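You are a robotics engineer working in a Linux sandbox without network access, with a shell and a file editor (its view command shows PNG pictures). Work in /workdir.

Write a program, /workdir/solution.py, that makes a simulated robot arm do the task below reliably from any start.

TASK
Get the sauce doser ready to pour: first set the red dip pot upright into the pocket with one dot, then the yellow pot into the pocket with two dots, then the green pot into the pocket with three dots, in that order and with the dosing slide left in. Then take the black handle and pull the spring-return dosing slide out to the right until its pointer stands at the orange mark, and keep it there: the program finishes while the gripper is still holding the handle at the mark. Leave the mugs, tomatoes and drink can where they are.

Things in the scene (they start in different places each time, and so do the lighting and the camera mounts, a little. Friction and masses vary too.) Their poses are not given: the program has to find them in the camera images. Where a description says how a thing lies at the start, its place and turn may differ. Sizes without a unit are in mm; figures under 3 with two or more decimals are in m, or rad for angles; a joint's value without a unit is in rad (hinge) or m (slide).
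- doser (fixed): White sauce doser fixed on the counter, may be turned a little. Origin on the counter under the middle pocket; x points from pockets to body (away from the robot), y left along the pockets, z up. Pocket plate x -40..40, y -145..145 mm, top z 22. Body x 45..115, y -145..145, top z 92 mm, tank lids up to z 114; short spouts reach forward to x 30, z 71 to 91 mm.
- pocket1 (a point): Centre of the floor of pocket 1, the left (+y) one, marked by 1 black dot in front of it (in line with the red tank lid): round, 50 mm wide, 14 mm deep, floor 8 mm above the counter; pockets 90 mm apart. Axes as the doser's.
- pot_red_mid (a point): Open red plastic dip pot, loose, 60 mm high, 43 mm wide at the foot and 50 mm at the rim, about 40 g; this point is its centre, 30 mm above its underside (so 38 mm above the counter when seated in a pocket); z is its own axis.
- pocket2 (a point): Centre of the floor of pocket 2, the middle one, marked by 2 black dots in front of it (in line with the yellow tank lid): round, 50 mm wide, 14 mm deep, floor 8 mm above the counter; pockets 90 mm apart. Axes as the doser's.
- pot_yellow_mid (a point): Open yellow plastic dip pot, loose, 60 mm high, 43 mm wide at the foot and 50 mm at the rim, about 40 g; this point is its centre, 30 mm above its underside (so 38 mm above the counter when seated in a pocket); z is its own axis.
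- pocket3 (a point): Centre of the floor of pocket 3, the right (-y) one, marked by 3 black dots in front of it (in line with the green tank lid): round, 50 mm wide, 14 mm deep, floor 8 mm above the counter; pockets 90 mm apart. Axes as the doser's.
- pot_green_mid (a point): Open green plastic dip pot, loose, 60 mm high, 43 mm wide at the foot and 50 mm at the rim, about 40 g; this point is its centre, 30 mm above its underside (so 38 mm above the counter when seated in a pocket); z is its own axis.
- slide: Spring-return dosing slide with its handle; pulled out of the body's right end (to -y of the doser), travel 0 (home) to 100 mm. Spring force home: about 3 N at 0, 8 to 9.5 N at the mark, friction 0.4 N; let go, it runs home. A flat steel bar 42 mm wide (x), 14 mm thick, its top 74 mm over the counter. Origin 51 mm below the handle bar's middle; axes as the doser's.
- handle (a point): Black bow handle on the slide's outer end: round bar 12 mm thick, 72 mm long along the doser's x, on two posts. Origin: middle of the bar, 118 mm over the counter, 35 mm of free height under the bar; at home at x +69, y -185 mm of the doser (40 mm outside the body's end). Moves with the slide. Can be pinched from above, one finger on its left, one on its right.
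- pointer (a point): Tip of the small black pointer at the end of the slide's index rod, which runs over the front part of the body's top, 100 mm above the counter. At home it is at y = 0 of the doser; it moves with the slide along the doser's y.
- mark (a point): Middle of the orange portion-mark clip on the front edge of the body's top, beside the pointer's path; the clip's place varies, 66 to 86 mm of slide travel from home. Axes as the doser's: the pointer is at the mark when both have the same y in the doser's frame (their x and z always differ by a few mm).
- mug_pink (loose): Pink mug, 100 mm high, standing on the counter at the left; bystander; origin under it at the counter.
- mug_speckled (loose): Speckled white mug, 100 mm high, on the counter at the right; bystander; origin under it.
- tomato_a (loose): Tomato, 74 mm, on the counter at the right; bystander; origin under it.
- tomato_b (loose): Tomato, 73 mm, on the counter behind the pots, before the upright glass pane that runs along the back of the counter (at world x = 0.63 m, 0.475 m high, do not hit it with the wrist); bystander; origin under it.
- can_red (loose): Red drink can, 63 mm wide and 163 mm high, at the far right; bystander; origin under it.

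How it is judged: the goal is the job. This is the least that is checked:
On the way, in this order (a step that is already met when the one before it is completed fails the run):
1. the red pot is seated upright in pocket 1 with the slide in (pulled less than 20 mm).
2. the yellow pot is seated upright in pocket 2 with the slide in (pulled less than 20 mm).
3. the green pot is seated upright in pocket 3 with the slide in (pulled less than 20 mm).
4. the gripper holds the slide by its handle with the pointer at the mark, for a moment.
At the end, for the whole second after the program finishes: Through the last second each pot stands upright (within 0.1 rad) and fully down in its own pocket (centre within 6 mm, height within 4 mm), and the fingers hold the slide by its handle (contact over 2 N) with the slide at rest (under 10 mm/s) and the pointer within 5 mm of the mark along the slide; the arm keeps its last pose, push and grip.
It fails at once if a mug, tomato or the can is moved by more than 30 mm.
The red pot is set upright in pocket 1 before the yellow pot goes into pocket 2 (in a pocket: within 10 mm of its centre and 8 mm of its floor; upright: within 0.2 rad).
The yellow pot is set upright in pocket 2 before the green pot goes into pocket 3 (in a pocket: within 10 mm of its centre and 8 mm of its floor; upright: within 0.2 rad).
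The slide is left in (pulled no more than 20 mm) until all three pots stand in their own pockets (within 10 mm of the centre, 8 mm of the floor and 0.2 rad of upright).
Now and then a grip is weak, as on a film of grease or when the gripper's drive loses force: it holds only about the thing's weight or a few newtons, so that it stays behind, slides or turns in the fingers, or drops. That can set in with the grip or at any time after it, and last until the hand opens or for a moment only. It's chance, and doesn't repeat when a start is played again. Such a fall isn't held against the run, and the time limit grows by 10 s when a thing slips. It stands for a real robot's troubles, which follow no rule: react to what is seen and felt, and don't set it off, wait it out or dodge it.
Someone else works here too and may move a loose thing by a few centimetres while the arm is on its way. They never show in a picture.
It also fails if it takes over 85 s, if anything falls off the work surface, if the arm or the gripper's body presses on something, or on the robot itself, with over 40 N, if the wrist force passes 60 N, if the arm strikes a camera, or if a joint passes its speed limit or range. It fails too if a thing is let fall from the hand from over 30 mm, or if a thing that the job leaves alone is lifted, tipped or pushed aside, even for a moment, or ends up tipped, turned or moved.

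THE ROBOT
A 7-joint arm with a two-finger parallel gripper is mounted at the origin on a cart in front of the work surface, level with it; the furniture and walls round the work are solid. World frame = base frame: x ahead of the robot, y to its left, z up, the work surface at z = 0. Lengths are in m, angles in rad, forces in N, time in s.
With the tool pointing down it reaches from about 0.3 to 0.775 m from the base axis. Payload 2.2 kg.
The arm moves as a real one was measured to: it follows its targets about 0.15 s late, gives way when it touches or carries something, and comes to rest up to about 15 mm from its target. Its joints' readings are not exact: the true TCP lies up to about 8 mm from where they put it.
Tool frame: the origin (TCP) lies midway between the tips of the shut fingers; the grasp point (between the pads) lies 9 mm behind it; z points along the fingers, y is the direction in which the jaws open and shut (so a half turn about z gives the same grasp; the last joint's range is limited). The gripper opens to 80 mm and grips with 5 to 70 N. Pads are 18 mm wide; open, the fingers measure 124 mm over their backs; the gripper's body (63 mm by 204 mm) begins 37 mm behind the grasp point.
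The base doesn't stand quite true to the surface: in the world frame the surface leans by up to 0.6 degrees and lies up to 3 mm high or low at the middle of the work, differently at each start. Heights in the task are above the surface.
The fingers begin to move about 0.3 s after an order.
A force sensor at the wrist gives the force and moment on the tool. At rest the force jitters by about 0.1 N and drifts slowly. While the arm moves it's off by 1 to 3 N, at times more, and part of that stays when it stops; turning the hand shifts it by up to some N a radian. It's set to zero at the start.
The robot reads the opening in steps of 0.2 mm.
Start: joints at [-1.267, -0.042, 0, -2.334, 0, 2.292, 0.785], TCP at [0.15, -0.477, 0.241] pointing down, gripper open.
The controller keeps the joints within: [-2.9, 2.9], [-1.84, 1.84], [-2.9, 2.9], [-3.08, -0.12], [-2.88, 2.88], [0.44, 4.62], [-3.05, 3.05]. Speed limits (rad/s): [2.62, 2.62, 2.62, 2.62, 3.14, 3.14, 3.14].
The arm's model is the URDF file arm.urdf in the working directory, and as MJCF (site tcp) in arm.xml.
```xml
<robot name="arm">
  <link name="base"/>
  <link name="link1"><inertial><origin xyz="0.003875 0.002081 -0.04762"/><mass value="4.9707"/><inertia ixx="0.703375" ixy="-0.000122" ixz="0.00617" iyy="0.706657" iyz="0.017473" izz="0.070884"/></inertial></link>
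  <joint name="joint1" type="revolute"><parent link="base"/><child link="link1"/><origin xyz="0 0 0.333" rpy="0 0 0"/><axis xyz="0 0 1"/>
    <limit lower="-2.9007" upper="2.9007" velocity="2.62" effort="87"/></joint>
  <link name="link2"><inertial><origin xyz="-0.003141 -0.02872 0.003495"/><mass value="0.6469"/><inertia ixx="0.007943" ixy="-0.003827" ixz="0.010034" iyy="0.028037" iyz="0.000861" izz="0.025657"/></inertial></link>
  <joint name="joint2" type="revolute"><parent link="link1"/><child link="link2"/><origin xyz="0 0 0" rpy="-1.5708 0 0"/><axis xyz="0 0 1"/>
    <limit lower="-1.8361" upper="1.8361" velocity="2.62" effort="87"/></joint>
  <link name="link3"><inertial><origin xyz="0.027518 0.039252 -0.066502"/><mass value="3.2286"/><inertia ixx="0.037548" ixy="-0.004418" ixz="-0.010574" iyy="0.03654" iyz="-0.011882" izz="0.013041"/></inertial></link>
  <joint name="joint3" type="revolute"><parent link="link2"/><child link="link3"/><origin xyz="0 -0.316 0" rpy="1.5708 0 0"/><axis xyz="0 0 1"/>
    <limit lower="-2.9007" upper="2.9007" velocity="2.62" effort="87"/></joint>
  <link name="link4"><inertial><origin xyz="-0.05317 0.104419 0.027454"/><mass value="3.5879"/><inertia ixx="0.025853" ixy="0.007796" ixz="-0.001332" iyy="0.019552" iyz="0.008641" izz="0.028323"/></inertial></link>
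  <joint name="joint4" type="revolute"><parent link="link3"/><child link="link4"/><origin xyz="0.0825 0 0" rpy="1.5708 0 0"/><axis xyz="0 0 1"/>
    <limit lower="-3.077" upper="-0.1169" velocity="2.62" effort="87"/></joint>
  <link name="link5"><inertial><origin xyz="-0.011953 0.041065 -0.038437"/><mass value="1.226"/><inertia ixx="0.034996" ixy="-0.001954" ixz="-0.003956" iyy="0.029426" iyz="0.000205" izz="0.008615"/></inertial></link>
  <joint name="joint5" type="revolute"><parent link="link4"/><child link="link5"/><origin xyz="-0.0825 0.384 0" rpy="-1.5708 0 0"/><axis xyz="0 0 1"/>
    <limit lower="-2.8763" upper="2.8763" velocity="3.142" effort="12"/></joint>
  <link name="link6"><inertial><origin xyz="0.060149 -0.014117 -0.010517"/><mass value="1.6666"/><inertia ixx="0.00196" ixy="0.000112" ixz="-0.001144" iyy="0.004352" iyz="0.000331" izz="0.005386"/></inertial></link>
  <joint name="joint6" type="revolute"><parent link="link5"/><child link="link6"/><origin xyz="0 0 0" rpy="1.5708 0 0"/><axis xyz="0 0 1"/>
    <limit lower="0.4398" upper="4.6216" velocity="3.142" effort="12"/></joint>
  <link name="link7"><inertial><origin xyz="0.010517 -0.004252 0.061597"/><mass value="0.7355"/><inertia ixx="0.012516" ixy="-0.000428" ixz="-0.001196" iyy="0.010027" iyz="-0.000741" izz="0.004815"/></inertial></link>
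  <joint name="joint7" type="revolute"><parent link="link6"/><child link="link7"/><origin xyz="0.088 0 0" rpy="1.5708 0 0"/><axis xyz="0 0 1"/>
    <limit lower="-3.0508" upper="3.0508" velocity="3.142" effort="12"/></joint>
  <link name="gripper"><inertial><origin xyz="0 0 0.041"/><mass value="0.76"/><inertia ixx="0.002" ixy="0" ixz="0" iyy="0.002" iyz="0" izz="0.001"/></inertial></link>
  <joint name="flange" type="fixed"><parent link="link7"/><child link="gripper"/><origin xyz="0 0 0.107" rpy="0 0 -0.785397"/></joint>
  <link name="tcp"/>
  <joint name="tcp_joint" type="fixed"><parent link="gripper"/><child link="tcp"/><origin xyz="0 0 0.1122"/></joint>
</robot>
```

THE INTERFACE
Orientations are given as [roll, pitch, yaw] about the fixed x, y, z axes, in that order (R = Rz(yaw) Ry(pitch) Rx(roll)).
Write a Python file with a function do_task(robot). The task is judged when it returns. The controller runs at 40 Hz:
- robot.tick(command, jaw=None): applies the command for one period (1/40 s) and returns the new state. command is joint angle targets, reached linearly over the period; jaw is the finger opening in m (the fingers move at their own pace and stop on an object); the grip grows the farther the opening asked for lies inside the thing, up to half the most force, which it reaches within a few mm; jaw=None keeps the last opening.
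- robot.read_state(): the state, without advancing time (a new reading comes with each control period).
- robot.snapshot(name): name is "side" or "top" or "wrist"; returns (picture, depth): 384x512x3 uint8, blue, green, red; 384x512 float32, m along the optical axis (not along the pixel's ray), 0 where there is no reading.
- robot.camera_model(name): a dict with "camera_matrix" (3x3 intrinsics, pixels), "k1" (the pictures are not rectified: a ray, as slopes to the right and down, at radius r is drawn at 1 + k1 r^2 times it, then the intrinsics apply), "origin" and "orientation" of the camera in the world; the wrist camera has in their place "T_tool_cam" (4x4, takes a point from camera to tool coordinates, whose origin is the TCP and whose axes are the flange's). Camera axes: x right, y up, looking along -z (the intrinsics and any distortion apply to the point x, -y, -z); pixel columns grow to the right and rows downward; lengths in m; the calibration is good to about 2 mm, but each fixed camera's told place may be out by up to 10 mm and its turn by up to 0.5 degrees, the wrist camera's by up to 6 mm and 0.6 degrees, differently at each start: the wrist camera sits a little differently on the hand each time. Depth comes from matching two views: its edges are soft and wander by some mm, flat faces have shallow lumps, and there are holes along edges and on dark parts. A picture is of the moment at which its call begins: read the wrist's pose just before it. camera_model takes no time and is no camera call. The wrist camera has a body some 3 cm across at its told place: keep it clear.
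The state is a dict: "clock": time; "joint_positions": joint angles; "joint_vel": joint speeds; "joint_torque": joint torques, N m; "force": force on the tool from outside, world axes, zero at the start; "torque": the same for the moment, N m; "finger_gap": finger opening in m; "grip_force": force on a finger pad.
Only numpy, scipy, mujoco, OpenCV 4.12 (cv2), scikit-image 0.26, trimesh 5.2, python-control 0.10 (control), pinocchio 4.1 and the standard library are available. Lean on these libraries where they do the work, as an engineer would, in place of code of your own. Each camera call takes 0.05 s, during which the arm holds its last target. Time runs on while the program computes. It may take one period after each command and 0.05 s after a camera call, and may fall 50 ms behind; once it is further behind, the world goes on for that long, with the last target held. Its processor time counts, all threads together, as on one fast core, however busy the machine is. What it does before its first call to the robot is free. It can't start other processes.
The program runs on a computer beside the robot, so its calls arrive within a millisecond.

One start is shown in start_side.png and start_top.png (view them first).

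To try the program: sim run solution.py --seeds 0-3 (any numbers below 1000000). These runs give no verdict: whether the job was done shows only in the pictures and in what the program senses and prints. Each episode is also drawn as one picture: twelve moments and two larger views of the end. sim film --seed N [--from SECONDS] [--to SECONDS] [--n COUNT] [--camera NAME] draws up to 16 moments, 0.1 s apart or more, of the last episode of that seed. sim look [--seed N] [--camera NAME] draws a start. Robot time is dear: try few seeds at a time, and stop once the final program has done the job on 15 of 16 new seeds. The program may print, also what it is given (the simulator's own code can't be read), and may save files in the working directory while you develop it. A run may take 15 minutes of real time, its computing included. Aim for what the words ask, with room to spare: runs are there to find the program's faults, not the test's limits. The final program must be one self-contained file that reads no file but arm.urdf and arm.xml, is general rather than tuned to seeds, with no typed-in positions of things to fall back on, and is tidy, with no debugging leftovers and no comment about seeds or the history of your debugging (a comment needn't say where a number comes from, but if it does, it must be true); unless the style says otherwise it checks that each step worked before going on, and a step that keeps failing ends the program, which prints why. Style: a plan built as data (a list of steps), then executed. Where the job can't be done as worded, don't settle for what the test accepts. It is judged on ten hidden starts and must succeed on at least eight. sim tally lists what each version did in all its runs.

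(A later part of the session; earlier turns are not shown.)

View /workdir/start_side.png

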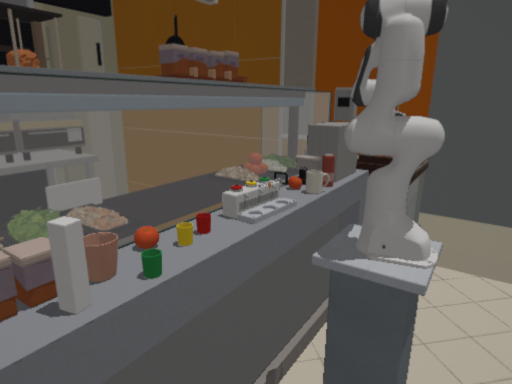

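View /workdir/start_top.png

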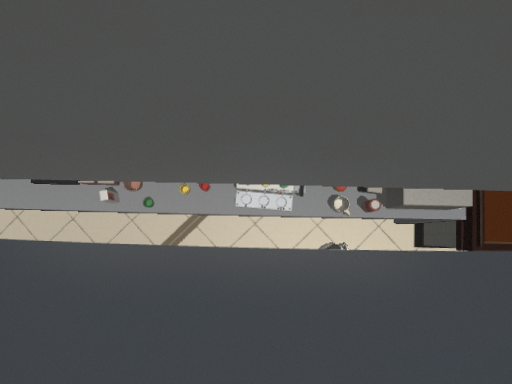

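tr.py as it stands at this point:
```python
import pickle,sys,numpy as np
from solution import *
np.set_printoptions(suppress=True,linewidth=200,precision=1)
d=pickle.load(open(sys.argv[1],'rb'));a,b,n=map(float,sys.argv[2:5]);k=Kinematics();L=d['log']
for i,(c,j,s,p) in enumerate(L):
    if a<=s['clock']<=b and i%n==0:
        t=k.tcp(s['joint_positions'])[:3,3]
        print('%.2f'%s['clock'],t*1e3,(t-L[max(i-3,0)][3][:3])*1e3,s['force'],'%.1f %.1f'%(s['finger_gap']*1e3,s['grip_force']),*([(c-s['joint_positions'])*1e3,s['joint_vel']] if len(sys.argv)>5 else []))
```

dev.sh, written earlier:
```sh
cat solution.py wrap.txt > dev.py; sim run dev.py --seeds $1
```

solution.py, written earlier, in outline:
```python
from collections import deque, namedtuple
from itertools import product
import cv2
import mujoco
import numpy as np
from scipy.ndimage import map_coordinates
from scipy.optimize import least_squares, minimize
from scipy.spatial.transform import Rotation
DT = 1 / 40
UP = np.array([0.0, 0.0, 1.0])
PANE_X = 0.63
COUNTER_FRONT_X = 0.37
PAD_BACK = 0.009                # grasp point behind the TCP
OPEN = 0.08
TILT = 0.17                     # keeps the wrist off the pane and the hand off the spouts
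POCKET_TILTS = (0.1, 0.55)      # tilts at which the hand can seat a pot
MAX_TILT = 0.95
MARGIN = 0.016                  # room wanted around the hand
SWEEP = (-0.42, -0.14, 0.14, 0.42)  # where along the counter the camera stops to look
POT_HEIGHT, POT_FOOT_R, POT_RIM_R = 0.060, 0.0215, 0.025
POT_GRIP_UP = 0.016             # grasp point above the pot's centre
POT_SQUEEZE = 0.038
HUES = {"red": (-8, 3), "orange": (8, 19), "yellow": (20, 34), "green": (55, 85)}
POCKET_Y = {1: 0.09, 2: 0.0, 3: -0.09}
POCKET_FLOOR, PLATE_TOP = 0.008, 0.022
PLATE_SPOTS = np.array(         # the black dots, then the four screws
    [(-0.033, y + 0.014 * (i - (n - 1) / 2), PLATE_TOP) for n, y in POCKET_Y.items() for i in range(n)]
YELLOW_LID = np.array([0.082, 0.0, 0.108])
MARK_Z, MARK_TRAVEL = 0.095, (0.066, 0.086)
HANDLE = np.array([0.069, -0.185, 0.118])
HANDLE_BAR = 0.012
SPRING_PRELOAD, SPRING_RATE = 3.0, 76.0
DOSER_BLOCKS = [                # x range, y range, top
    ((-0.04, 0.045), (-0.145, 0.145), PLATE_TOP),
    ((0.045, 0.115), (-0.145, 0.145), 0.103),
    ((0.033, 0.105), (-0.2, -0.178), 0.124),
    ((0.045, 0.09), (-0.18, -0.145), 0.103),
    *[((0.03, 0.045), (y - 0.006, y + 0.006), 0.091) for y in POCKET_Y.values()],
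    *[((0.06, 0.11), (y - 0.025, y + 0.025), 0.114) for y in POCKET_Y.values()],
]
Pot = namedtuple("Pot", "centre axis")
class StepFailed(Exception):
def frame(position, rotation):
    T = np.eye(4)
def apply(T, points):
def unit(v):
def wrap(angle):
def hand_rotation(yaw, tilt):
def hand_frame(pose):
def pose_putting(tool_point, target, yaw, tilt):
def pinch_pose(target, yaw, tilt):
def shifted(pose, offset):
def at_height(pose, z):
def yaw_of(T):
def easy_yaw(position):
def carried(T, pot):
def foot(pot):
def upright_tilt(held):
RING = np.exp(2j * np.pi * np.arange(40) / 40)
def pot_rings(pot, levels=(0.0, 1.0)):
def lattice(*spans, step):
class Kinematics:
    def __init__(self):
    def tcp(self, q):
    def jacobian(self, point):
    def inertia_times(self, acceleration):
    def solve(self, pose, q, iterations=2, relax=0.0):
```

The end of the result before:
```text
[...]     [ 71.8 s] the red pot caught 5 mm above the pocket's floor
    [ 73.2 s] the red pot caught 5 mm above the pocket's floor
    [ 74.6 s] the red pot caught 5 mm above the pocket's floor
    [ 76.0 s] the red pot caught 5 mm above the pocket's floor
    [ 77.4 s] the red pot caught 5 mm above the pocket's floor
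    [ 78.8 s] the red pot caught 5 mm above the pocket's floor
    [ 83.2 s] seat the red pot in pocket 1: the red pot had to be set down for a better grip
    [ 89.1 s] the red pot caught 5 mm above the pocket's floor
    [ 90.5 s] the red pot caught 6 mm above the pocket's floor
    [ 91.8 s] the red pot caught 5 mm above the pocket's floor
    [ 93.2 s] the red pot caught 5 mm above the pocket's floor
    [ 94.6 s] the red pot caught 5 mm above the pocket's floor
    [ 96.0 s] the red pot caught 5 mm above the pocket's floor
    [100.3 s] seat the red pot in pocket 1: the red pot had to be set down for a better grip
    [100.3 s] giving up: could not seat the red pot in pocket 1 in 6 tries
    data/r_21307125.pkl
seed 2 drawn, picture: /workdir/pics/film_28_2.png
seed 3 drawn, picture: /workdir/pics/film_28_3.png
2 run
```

```bash
cd /workdir; ls -la data/r_*; rm data/r_*; python3 - <<'E'
s=open('wrap.txt').read()
s=s.replace("s.shots.append((st,o));return o","s.shots.append((st,o));return o")
s=s.replace("        st=s.r.tick(c,j);","        if s.log and s.log[-1][2]['clock']>TMAX: raise RuntimeError('tmax')\n        st=s.r.tick(c,j);")
s=s.replace("shots=r.shots,","shots=[(st,(cv2.imencode('.png',o[0])[1],cv2.imencode('.png',(np.minimum(o[1],6)*1e4).astype('u2'))[1])) for st,o in r.shots[-70:]],off=max(0,len(r.shots)-70),")
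s=s.replace("cloud=j.scene.cloud","cloud=j.scene.cloud.astype('f2')").replace("print(traceback.format_exc())","print(traceback.format_exc()[-600:])")
open('wrap.txt','w').write(s)
E
echo 'cat solution.py wrap.txt > dev.py; echo "TMAX=${2:-120}" >> dev.py; sim run dev.py --seeds $1' > dev.sh
cat > sh.py <<'E'
import pickle,sys,numpy as np
from solution import *
np.set_printoptions(suppress=True,linewidth=200,precision=3)
def load(f):
    d=pickle.load(open(f,'rb'));cam=Camera(d['cm']);cam.mount=d['mount'];k=Kinematics()
    return d,[View(cam,k.tcp(s['joint_positions']),s['finger_gap'],cv2.imdecode(a,1),cv2.imdecode(b,-1).astype('f')/1e4) for s,(a,b) in d['shots']]
if __name__=='__main__':
    d,V=load(sys.argv[1]);a,b=map(float,sys.argv[2:4]);ims=[]
    for i,v in enumerate(V):
        t=d['shots'][i][0]['clock']
        if a<=t<=b:
            im=v.picture.copy();cv2.putText(im,'%d t=%.1f'%(i,t),(5,20),0,.6,(255,0,255),2)
            for n,m,p in d['fits']:
                if n-d['off']==i:
                    p=Pot(*p);print(i,'%.1f'%t,'misfit %.2f'%m,p.centre,p.axis,carried(np.linalg.inv(v.tcp),p).centre)
                    if m<2:
                        for u in v.project(pot_rings(p)): cv2.circle(im,tuple(u.round().astype(int).tolist()),1,(255,255,0),-1)
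            ims.append(im)
    ims=ims[:12];ims+=[ims[0]*0]*(-len(ims)%3);cv2.imwrite('a.png',np.vstack([np.hstack(ims[i:i+3]) for i in range(0,len(ims),3)]))
E
sh dev.sh 2 16.5 | tail -5; f=$(ls -t data/r_*|head -1); python3 sh.py $f 8 17; python3 tr.py $f 10.2 15.4 3
```

View /workdir/a.png

```text
-rw-r--r-- 1 agent agent  4441955 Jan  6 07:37 data/r_21050288.pkl
-rw-r--r-- 1 agent agent 67108864 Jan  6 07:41 data/r_21307125.pkl
    RuntimeError: tmax
    
    data/r_21341740.pkl
seed 2 drawn, picture: /workdir/pics/film_29_2.png
1 run
6 9.1 misfit 0.60 [0.538 0.149 0.031] [-0.057  0.036  0.998] [-0.035 -0.078  0.105]
6 9.1 misfit 0.58 [0.494 0.219 0.03 ] [-0.045  0.007  0.999] [ 0.009 -0.008  0.098]
7 9.9 misfit 0.69 [0.494 0.22  0.029] [-0.032  0.002  0.999] [0.011 0.    0.05 ]
8 11.8 misfit 0.25 [0.491 0.22  0.057] [ 0.008 -0.004  1.   ] [ 0.003 -0.     0.001]
9 13.3 misfit 0.27 [0.456 0.026 0.068] [ 0.005 -0.006  1.   ] [ 0.003 -0.     0.001]
10 14.0 misfit 0.30 [0.475 0.034 0.056] [ 0.002 -0.011  1.   ] [ 0.003 -0.001  0.001]
11 15.4 misfit 0.29 [0.474 0.033 0.057] [ 0.001 -0.007  1.   ] [ 0.003 -0.001  0.001]
10.25 [494.7 219.2  69.1] [-0.1 -0.1  1.2] [-0.4 -1.4  1.2] 80.0 0.0
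10.32 [494.4 219.2  59.2] [-0.3 -0.3  0.5] [ 0.4 -1.1 -0.5] 80.0 0.0
10.40 [494.3 219.4  48.6] [-0.3 -0.2 -0.6] [-1.1 -0.3 -0.7] 80.0 0.0
10.47 [494.4 219.8  40.2] [-0.1  0.1 -1.3] [-1.1 -0.3 -1.4] 80.0 0.0
10.55 [494.8 220.1  35.8] [ 0.3  0.4 -1.2] [-0.3 -0.1 -1.2] 80.0 0.0
10.62 [494.9 220.2  35.1] [ 0.5  0.4 -0.6] [-0.  -0.1  0.1] 80.0 0.0
10.70 [495.  220.2  35.4] [ 0.5  0.4 -0.3] [-0.2 -0.   0.3] 80.0 0.0
10.78 [494.9 220.2  35.3] [ 0.4  0.4 -0.3] [-0.3 -0.1 -0. ] 80.0 0.0
10.85 [494.8 220.1  35.3] [ 0.3  0.4 -0.4] [-0.3 -0.3  0.1] 80.0 0.0
10.93 [494.8 220.1  35.3] [ 0.3  0.4 -0.4] [-0.3 -0.4  0.2] 80.0 0.0
11.00 [494.8 220.2  35.3] [ 0.3  0.4 -0.4] [-0.2 -0.3 -0. ] 75.9 0.0
11.07 [494.8 220.1  35.3] [ 0.3  0.3 -0.4] [-0.2 -0.3  0. ] 69.2 0.0
11.15 [494.8 220.2  35.3] [ 0.3  0.4 -0.4] [-0.2 -0.4 -0.1] 61.8 0.0
11.22 [494.8 220.1  35.3] [ 0.3  0.4 -0.4] [-0.2 -0.4  0. ] 54.3 0.0
11.30 [494.8 220.1  35.3] [ 0.3  0.3 -0.4] [-0.3 -0.4  0.5] 47.2 35.3
11.38 [494.8 220.1  35.3] [ 0.3  0.4 -0.4] [-0.3 -0.4  0.1] 47.1 34.9
11.45 [494.8 220.1  35.3] [ 0.3  0.4 -0.4] [-0.2 -0.5  0. ] 47.1 34.9
11.53 [494.9 220.2  35.7] [ 0.4  0.4 -0.8] [-0.3 -0.4 -2.3] 47.1 35.0
11.60 [495.  220.2  40.9] [ 0.5  0.4 -2.3] [-0.7 -0.3 -2.8] 47.1 35.0
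11.68 [495.4 220.4  51.5] [ 0.9  0.6 -1.4] [-1.1 -0.4 -0.6] 47.1 35.0
11.75 [495.5 220.3  58.9] [1.1 0.5 1.3] [0.4 0.4 2.3] 47.1 35.0
11.82 [494.6 219.8  58.9] [0.1 0.  1.2] [-0.2 -0.5 -0.2] 47.1 35.0
11.95 [493.7 219.4  57.2] [-0.8 -0.3 -0.5] [-0.3 -0.2 -0.1] 47.1 35.0
12.03 [494.  219.7  58.7] [-0.4 -0.1 -1.4] [-0.4 -0.4 -3.1] 47.1 35.0
12.10 [492.7 220.2  66.3] [ 1.5  0.4 -1.8] [ 2.   0.4 -1.3] 47.1 35.0
12.18 [483.6 220.3  73.9] [2.5 0.6 0.3] [2.1 0.3 1.1] 47.1 35.0
12.25 [468.7 219.8  74.5] [0.2 0.5 0.6] [-0.1  0.  -1.1] 47.1 35.0
12.32 [457.7 216.2  73.4] [-2.7  1.2 -0.5] [-3.1  2.  -0.5] 47.1 35.0
12.40 [456.8 205.   73.2] [-2.1  1.2 -0.7] [-1.7  3.5  0.1] 47.1 35.0
12.47 [460.  184.8  73.5] [ 1.  -0.4 -0.3] [ 0.2  0.4 -0.1] 47.1 35.0
12.55 [461.3 158.1  73.5] [ 2.4 -2.2 -0.3] [ 0.9 -0.5 -0.9] 47.1 35.0
12.62 [460.6 128.6  73.2] [ 1.7 -2.7 -0.7] [-0.7 -2.   0.3] 47.1 35.0
12.70 [459.5  99.1  73. ] [ 0.6 -2.5 -0.8] [-0.4 -1.8  0.6] 47.1 35.0
12.78 [459.2  71.9  73.4] [ 0.2 -2.2 -0.5] [ 0.7 -0.1 -0.2] 47.1 35.0
12.85 [459.2  49.7  73.8] [ 0.2 -2.1 -0. ] [0.  0.1 0.5] 47.1 35.0
12.93 [459.   34.7  74.1] [ 0.  -1.7  0.2] [-1.  -2.1 -0.3] 47.1 35.0
13.00 [458.6  27.5  72.9] [-0.4 -1.1  0.6] [-0.6 -2.  -0.1] 47.1 35.0
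13.07 [458.3  26.4  70.3] [-0.7 -0.1  0.5] [-0.2 -0.1 -1. ] 47.1 35.0
13.15 [458.1  26.8  69.1] [-0.9  0.4  0.2] [-0.4 -0.1 -0.9] 47.1 35.0
13.22 [458.5  26.4  69.3] [-0.5 -0.1  0.3] [-0.6 -0.4 -0.5] 47.1 35.0
13.35 [458.7  26.3  69.4] [-0.3 -0.2  0.4] [-0.6 -0.3 -0.5] 47.1 35.0
13.43 [458.7  26.3  69.4] [-0.3 -0.2  0.4] [-0.6 -0.3 -0.3] 47.1 35.0
13.50 [459.6  26.8  68.9] [-1.  -0.3  0.9] [-1.5 -0.7  0.1] 47.1 35.0
13.57 [464.1  28.9  66.8] [-1.2 -0.2  1.4] [-1.4 -0.8 -0.7] 47.1 35.0
13.65 [470.7  31.7  63.4] [-0.6  0.2  1.3] [ 0.3 -0.5  0.1] 47.1 35.0
13.72 [476.1  33.8  60.1] [0.1 0.5 0.6] [-0.   0.  -1.5] 47.1 35.0
13.80 [477.8  34.4  58.3] [ 0.3  0.4 -0.2] [ 0.4 -0.3 -1.1] 47.1 35.0
13.88 [477.5  34.3  58.1] [-0.1  0.3 -0.5] [-0.3 -0.3 -0.8] 47.1 35.0
13.95 [477.5  34.4  58.1] [-0.1  0.4 -0.5] [-0.2 -0.2 -0.6] 47.1 35.0
14.07 [477.6  34.4  58.2] [-0.   0.4 -0.4] [-0.2 -0.4 -0.6] 47.1 35.0
14.15 [477.6  34.3  58.2] [-0.   0.3 -0.3] [-0.1 -0.3 -0.6] 47.1 35.0
14.22 [477.6  34.2  58.1] [-0.   0.2  0.1] [-0.3 -0.2 -0.5] 47.1 35.0
14.30 [477.5  33.8  57.2] [-0.1 -0.2  0.6] [-0.   0.2 -0.3] 47.1 35.0
14.38 [477.2  33.6  55.2] [-0.4 -0.3  0.8] [ 0.1 -0.6 -0.4] 47.1 35.0
14.45 [477.   33.7  52.1] [-0.7 -0.2  0.8] [-0.5 -0.2 -0.2] 47.1 35.0
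14.53 [477.   33.8  48.3] [-0.6  0.   0.5] [-1.2 -0.4 -0.8] 47.1 35.0
14.60 [477.2  33.8  44.3] [-0.4  0.   0.3] [-0.7  0.4  0. ] 47.1 35.0
14.68 [478.5  33.7  41.6] [ 0.8 -0.1  1. ] [-3.8  0.4 13.5] 47.1 34.6
14.75 [478.7  33.7  41.7] [ 1.3 -0.  -0.1] [-2.  -0.2  5.2] 47.1 34.8
14.82 [477.7  33.8  42.2] [0.3 0.  0.4] [-0.7 -0.4 -0.5] 47.1 35.0
14.90 [477.4  33.9  42.3] [-0.   0.2  0.4] [-0.7 -0.3 -0.5] 47.1 35.0
14.97 [477.5  33.9  42.4] [0.  0.2 0. ] [-0.7 -0.4 -1.4] 47.1 35.0
15.05 [477.6  33.8  45.6] [ 0.   0.1 -1.5] [-0.8 -0.3 -1.8] 47.1 35.0
15.12 [478.1  33.8  53. ] [ 0.4  0.2 -1.3] [-0.6  0.1  0.6] 47.1 35.0
15.20 [478.4  33.8  58.8] [0.7 0.2 0.5] [0.1 0.6 1. ] 47.1 35.0
15.28 [477.9  33.7  59.6] [0.2 0.1 0.9] [-0.6 -0.1 -1.1] 47.1 35.0
15.35 [477.2  33.7  59. ] [-0.5  0.1  0.3] [-0.3  0.2 -0.3] 47.1 35.0
```

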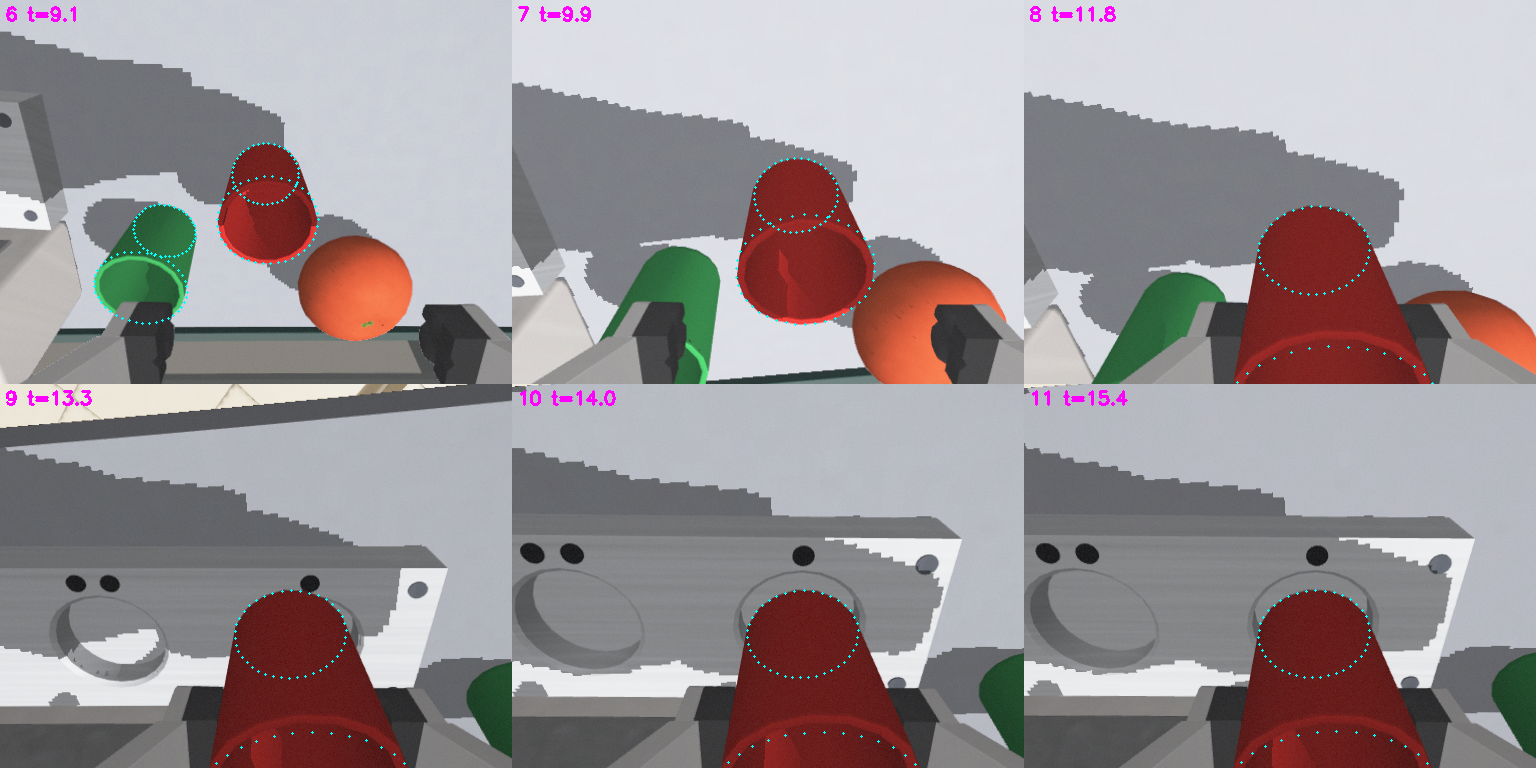

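```bash
cd /workdir; cat > shp.py <<'E'
from sh import *
import solution as S
d,V=load('data/r_21341740.pkl')
# same pot, same tool-frame pose once gripped; standing before
def outl(v,c):
    m,p=next(v.blobs(c,500));o=max(cv2.findContours(m,0,1)[0],key=len)[:,0]
    f=(cv2.dilate(v.fingers,np.ones((5,5)))[o[:,1],o[:,0]]==0)&np.all((o>1)&(o<[510,382]),1);return o[f],p
O={i:outl(V[i],'red') for i in(6,7,8)}
for i in(6,7):
    P=V[i].points(np.ones((384,512)));P=P[(abs(P[:,2])<.01)&(np.hypot(P[:,0]-.47,P[:,1]-.22)<.07)];print('counter',np.median(P[:,2]))
Tg=V[8].tcp.copy();Tg[:3,3]=[.4948,.2201,.0353]
def res(x,z=None):
    S.POT_FOOT_R,S.POT_RIM_R=x[3]/1e3,x[4]/1e3;o=[];pot=Pot(x[:3]/1e3,unit(np.r_[x[5:7]/100,1]))
    for i in O:
        p=pot if i<8 else carried(V[8].tcp@np.linalg.inv(Tg),Pot(pot.centre+np.r_[0,x[7]/1e3,0],pot.axis))
        r=V[i].project(pot_rings(p));h=cv2.convexHull(r.astype('f'),returnPoints=False)[:,0];h=r[h];n=(np.roll(h,-1,0)-h)@[[0,-1],[1,0]];n/=np.linalg.norm(n,axis=1,keepdims=True)
        o.append((O[i][0]@n.T-(h*n).sum(1)).max(1)+.5)
    return np.concatenate(o) if z is None else o
r=least_squares(res,[494,220,30,21.5,25,0,0,0],loss='soft_l1',diff_step=None);print(r.x,r.cost)
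for o in res(r.x,1):print(o[::10].round(1))
P=O[8][1];p=carried(V[8].tcp@np.linalg.inv(Tg),Pot(r.x[:3]/1e3,unit(np.r_[r.x[5:7]/100,1])));h=(P-foot(p))@p.axis;rad=np.linalg.norm(P-foot(p)-np.outer(h,p.axis),axis=1)
print([(k,round(np.median(rad[abs(h*1e3-k)<2])*1e3,1)) for k in range(2,62,6)],np.percentile(h,[1,99]))
cv2.imwrite('a.png',np.hstack([cv2.resize(np.clip(V[i].picture[a:a+200,190:390]*1.5,0,255).astype('u1'),None,fx=4,fy=4,interpolation=0) for i,a in((7,140),(8,184))]))
E
python3 shp.py
```

View /workdir/a.png

```text
counter -0.000379580588293002
counter -0.0007661867302346387
[498.179 219.756  24.484  23.656  25.528  -4.608   0.264   0.448] 153.93325175108725
[-0.1 -0.3  0.3  0.  -0.2 -0.1  0.1  0.2 -0.6  0.6  0.4  0.5  0.1 -0.  -0.5 -1.   0.3 -0.6 -0.3 -0.1 -0.9 -0.8 -0.9 -1.9 -1.4 -1.8 -1.1 -0.5 -0.8 -1.6  0.  -0.5]
[ 1.4  0.1  0.4 -0.   0.2 -0.4 -0.4  0.6  0.5  0.5 -0.5  0.5 -0.4  0.5  0.1  1.1  0.  -0.2 -0.1 -0.3 -1.1 -0.6 -0.9 -0.1  0.1  0.8  0.1  0.7  0.9  0.3 -0.   1.   0.4  0.1 -0.2 -0.4  0.3  0.   0.7
  0.7 -0.3  0.6  1.   0.9]
[ 1.  -0.9  0.7 -0.1 -0.4 -0.4  0.7  0.8  0.   0.2  0.4  0.7  0.2  0.5 -0.  -0.6  0.7  0.5 -0.5 -0.   0.  -0.1 -0.6]
[(2, np.float64(nan)), (8, np.float64(27.3)), (14, np.float64(28.0)), (20, np.float64(28.0)), (26, np.float64(28.1)), (32, np.float64(27.8)), (38, np.float64(26.1)), (44, np.float64(18.4)), (50, np.float64(27.4)), (56, np.float64(27.8))] [0.013 0.066]
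numpy/_core/fromnumeric.py:3860: RuntimeWarning: Mean of empty slice.
  return _methods._mean(a, axis=axis, dtype=dtype,
numpy/_core/_methods.py:144: RuntimeWarning: invalid value encountered in scalar divide
  ret = ret.dtype.type(ret / rcount)
```

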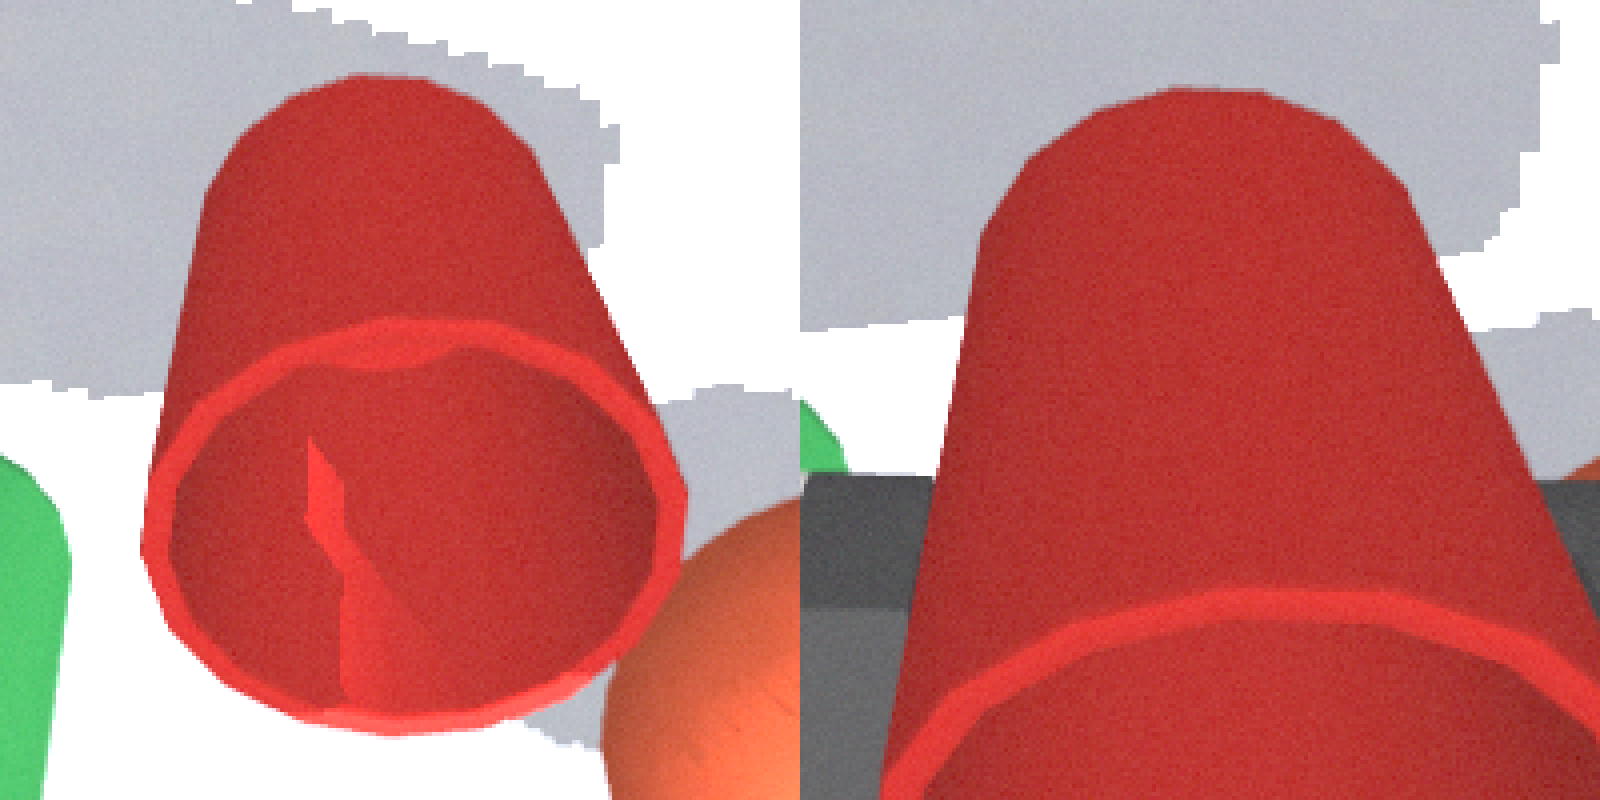

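```bash
cd /workdir; cat > shp2.py <<'E'
exec(open('shp.py').read().split("def res")[0])
for i,row in((6,None),(7,219.0),(8,330.7)):
  def res(x):
    S.POT_FOOT_R,S.POT_RIM_R=x[2]/1e3,x[3]/1e3;pot=Pot(np.r_[x[:2],29.4]/1e3,unit(np.r_[x[4]/100,0,1]))
    p=pot if i<8 else carried(V[8].tcp@np.linalg.inv(Tg),pot)
    r=V[i].project(pot_rings(p));h=cv2.convexHull(r.astype('f'),returnPoints=False)[:,0];h=r[h];n=(np.roll(h,-1,0)-h)@[[0,-1],[1,0]];n/=np.linalg.norm(n,axis=1,keepdims=True)
    return np.r_[(O[i][0]@n.T-(h*n).sum(1)).max(1)+.5,5*(r[40:,1].min()-row) if row else 0]
  r=least_squares(res,[494,220,21.5,25,0],loss='soft_l1');print(i,r.x,r.cost,len(r.fun),r.fun[-1])
E
python3 shp2.py
```

```text
counter -0.000379580588293002
counter -0.0007661867302346387
6 [495.31  219.338  22.556  24.451  -5.601] 24.4887364122117 317 0.0
7 [493.875 219.846  22.365  24.286  -5.69 ] 76.0368156158601 440 -18.686414911336016
8 [494.468 220.123  22.627  25.028  -3.311] 17.325680935445845 228 -0.028372718882394565
```

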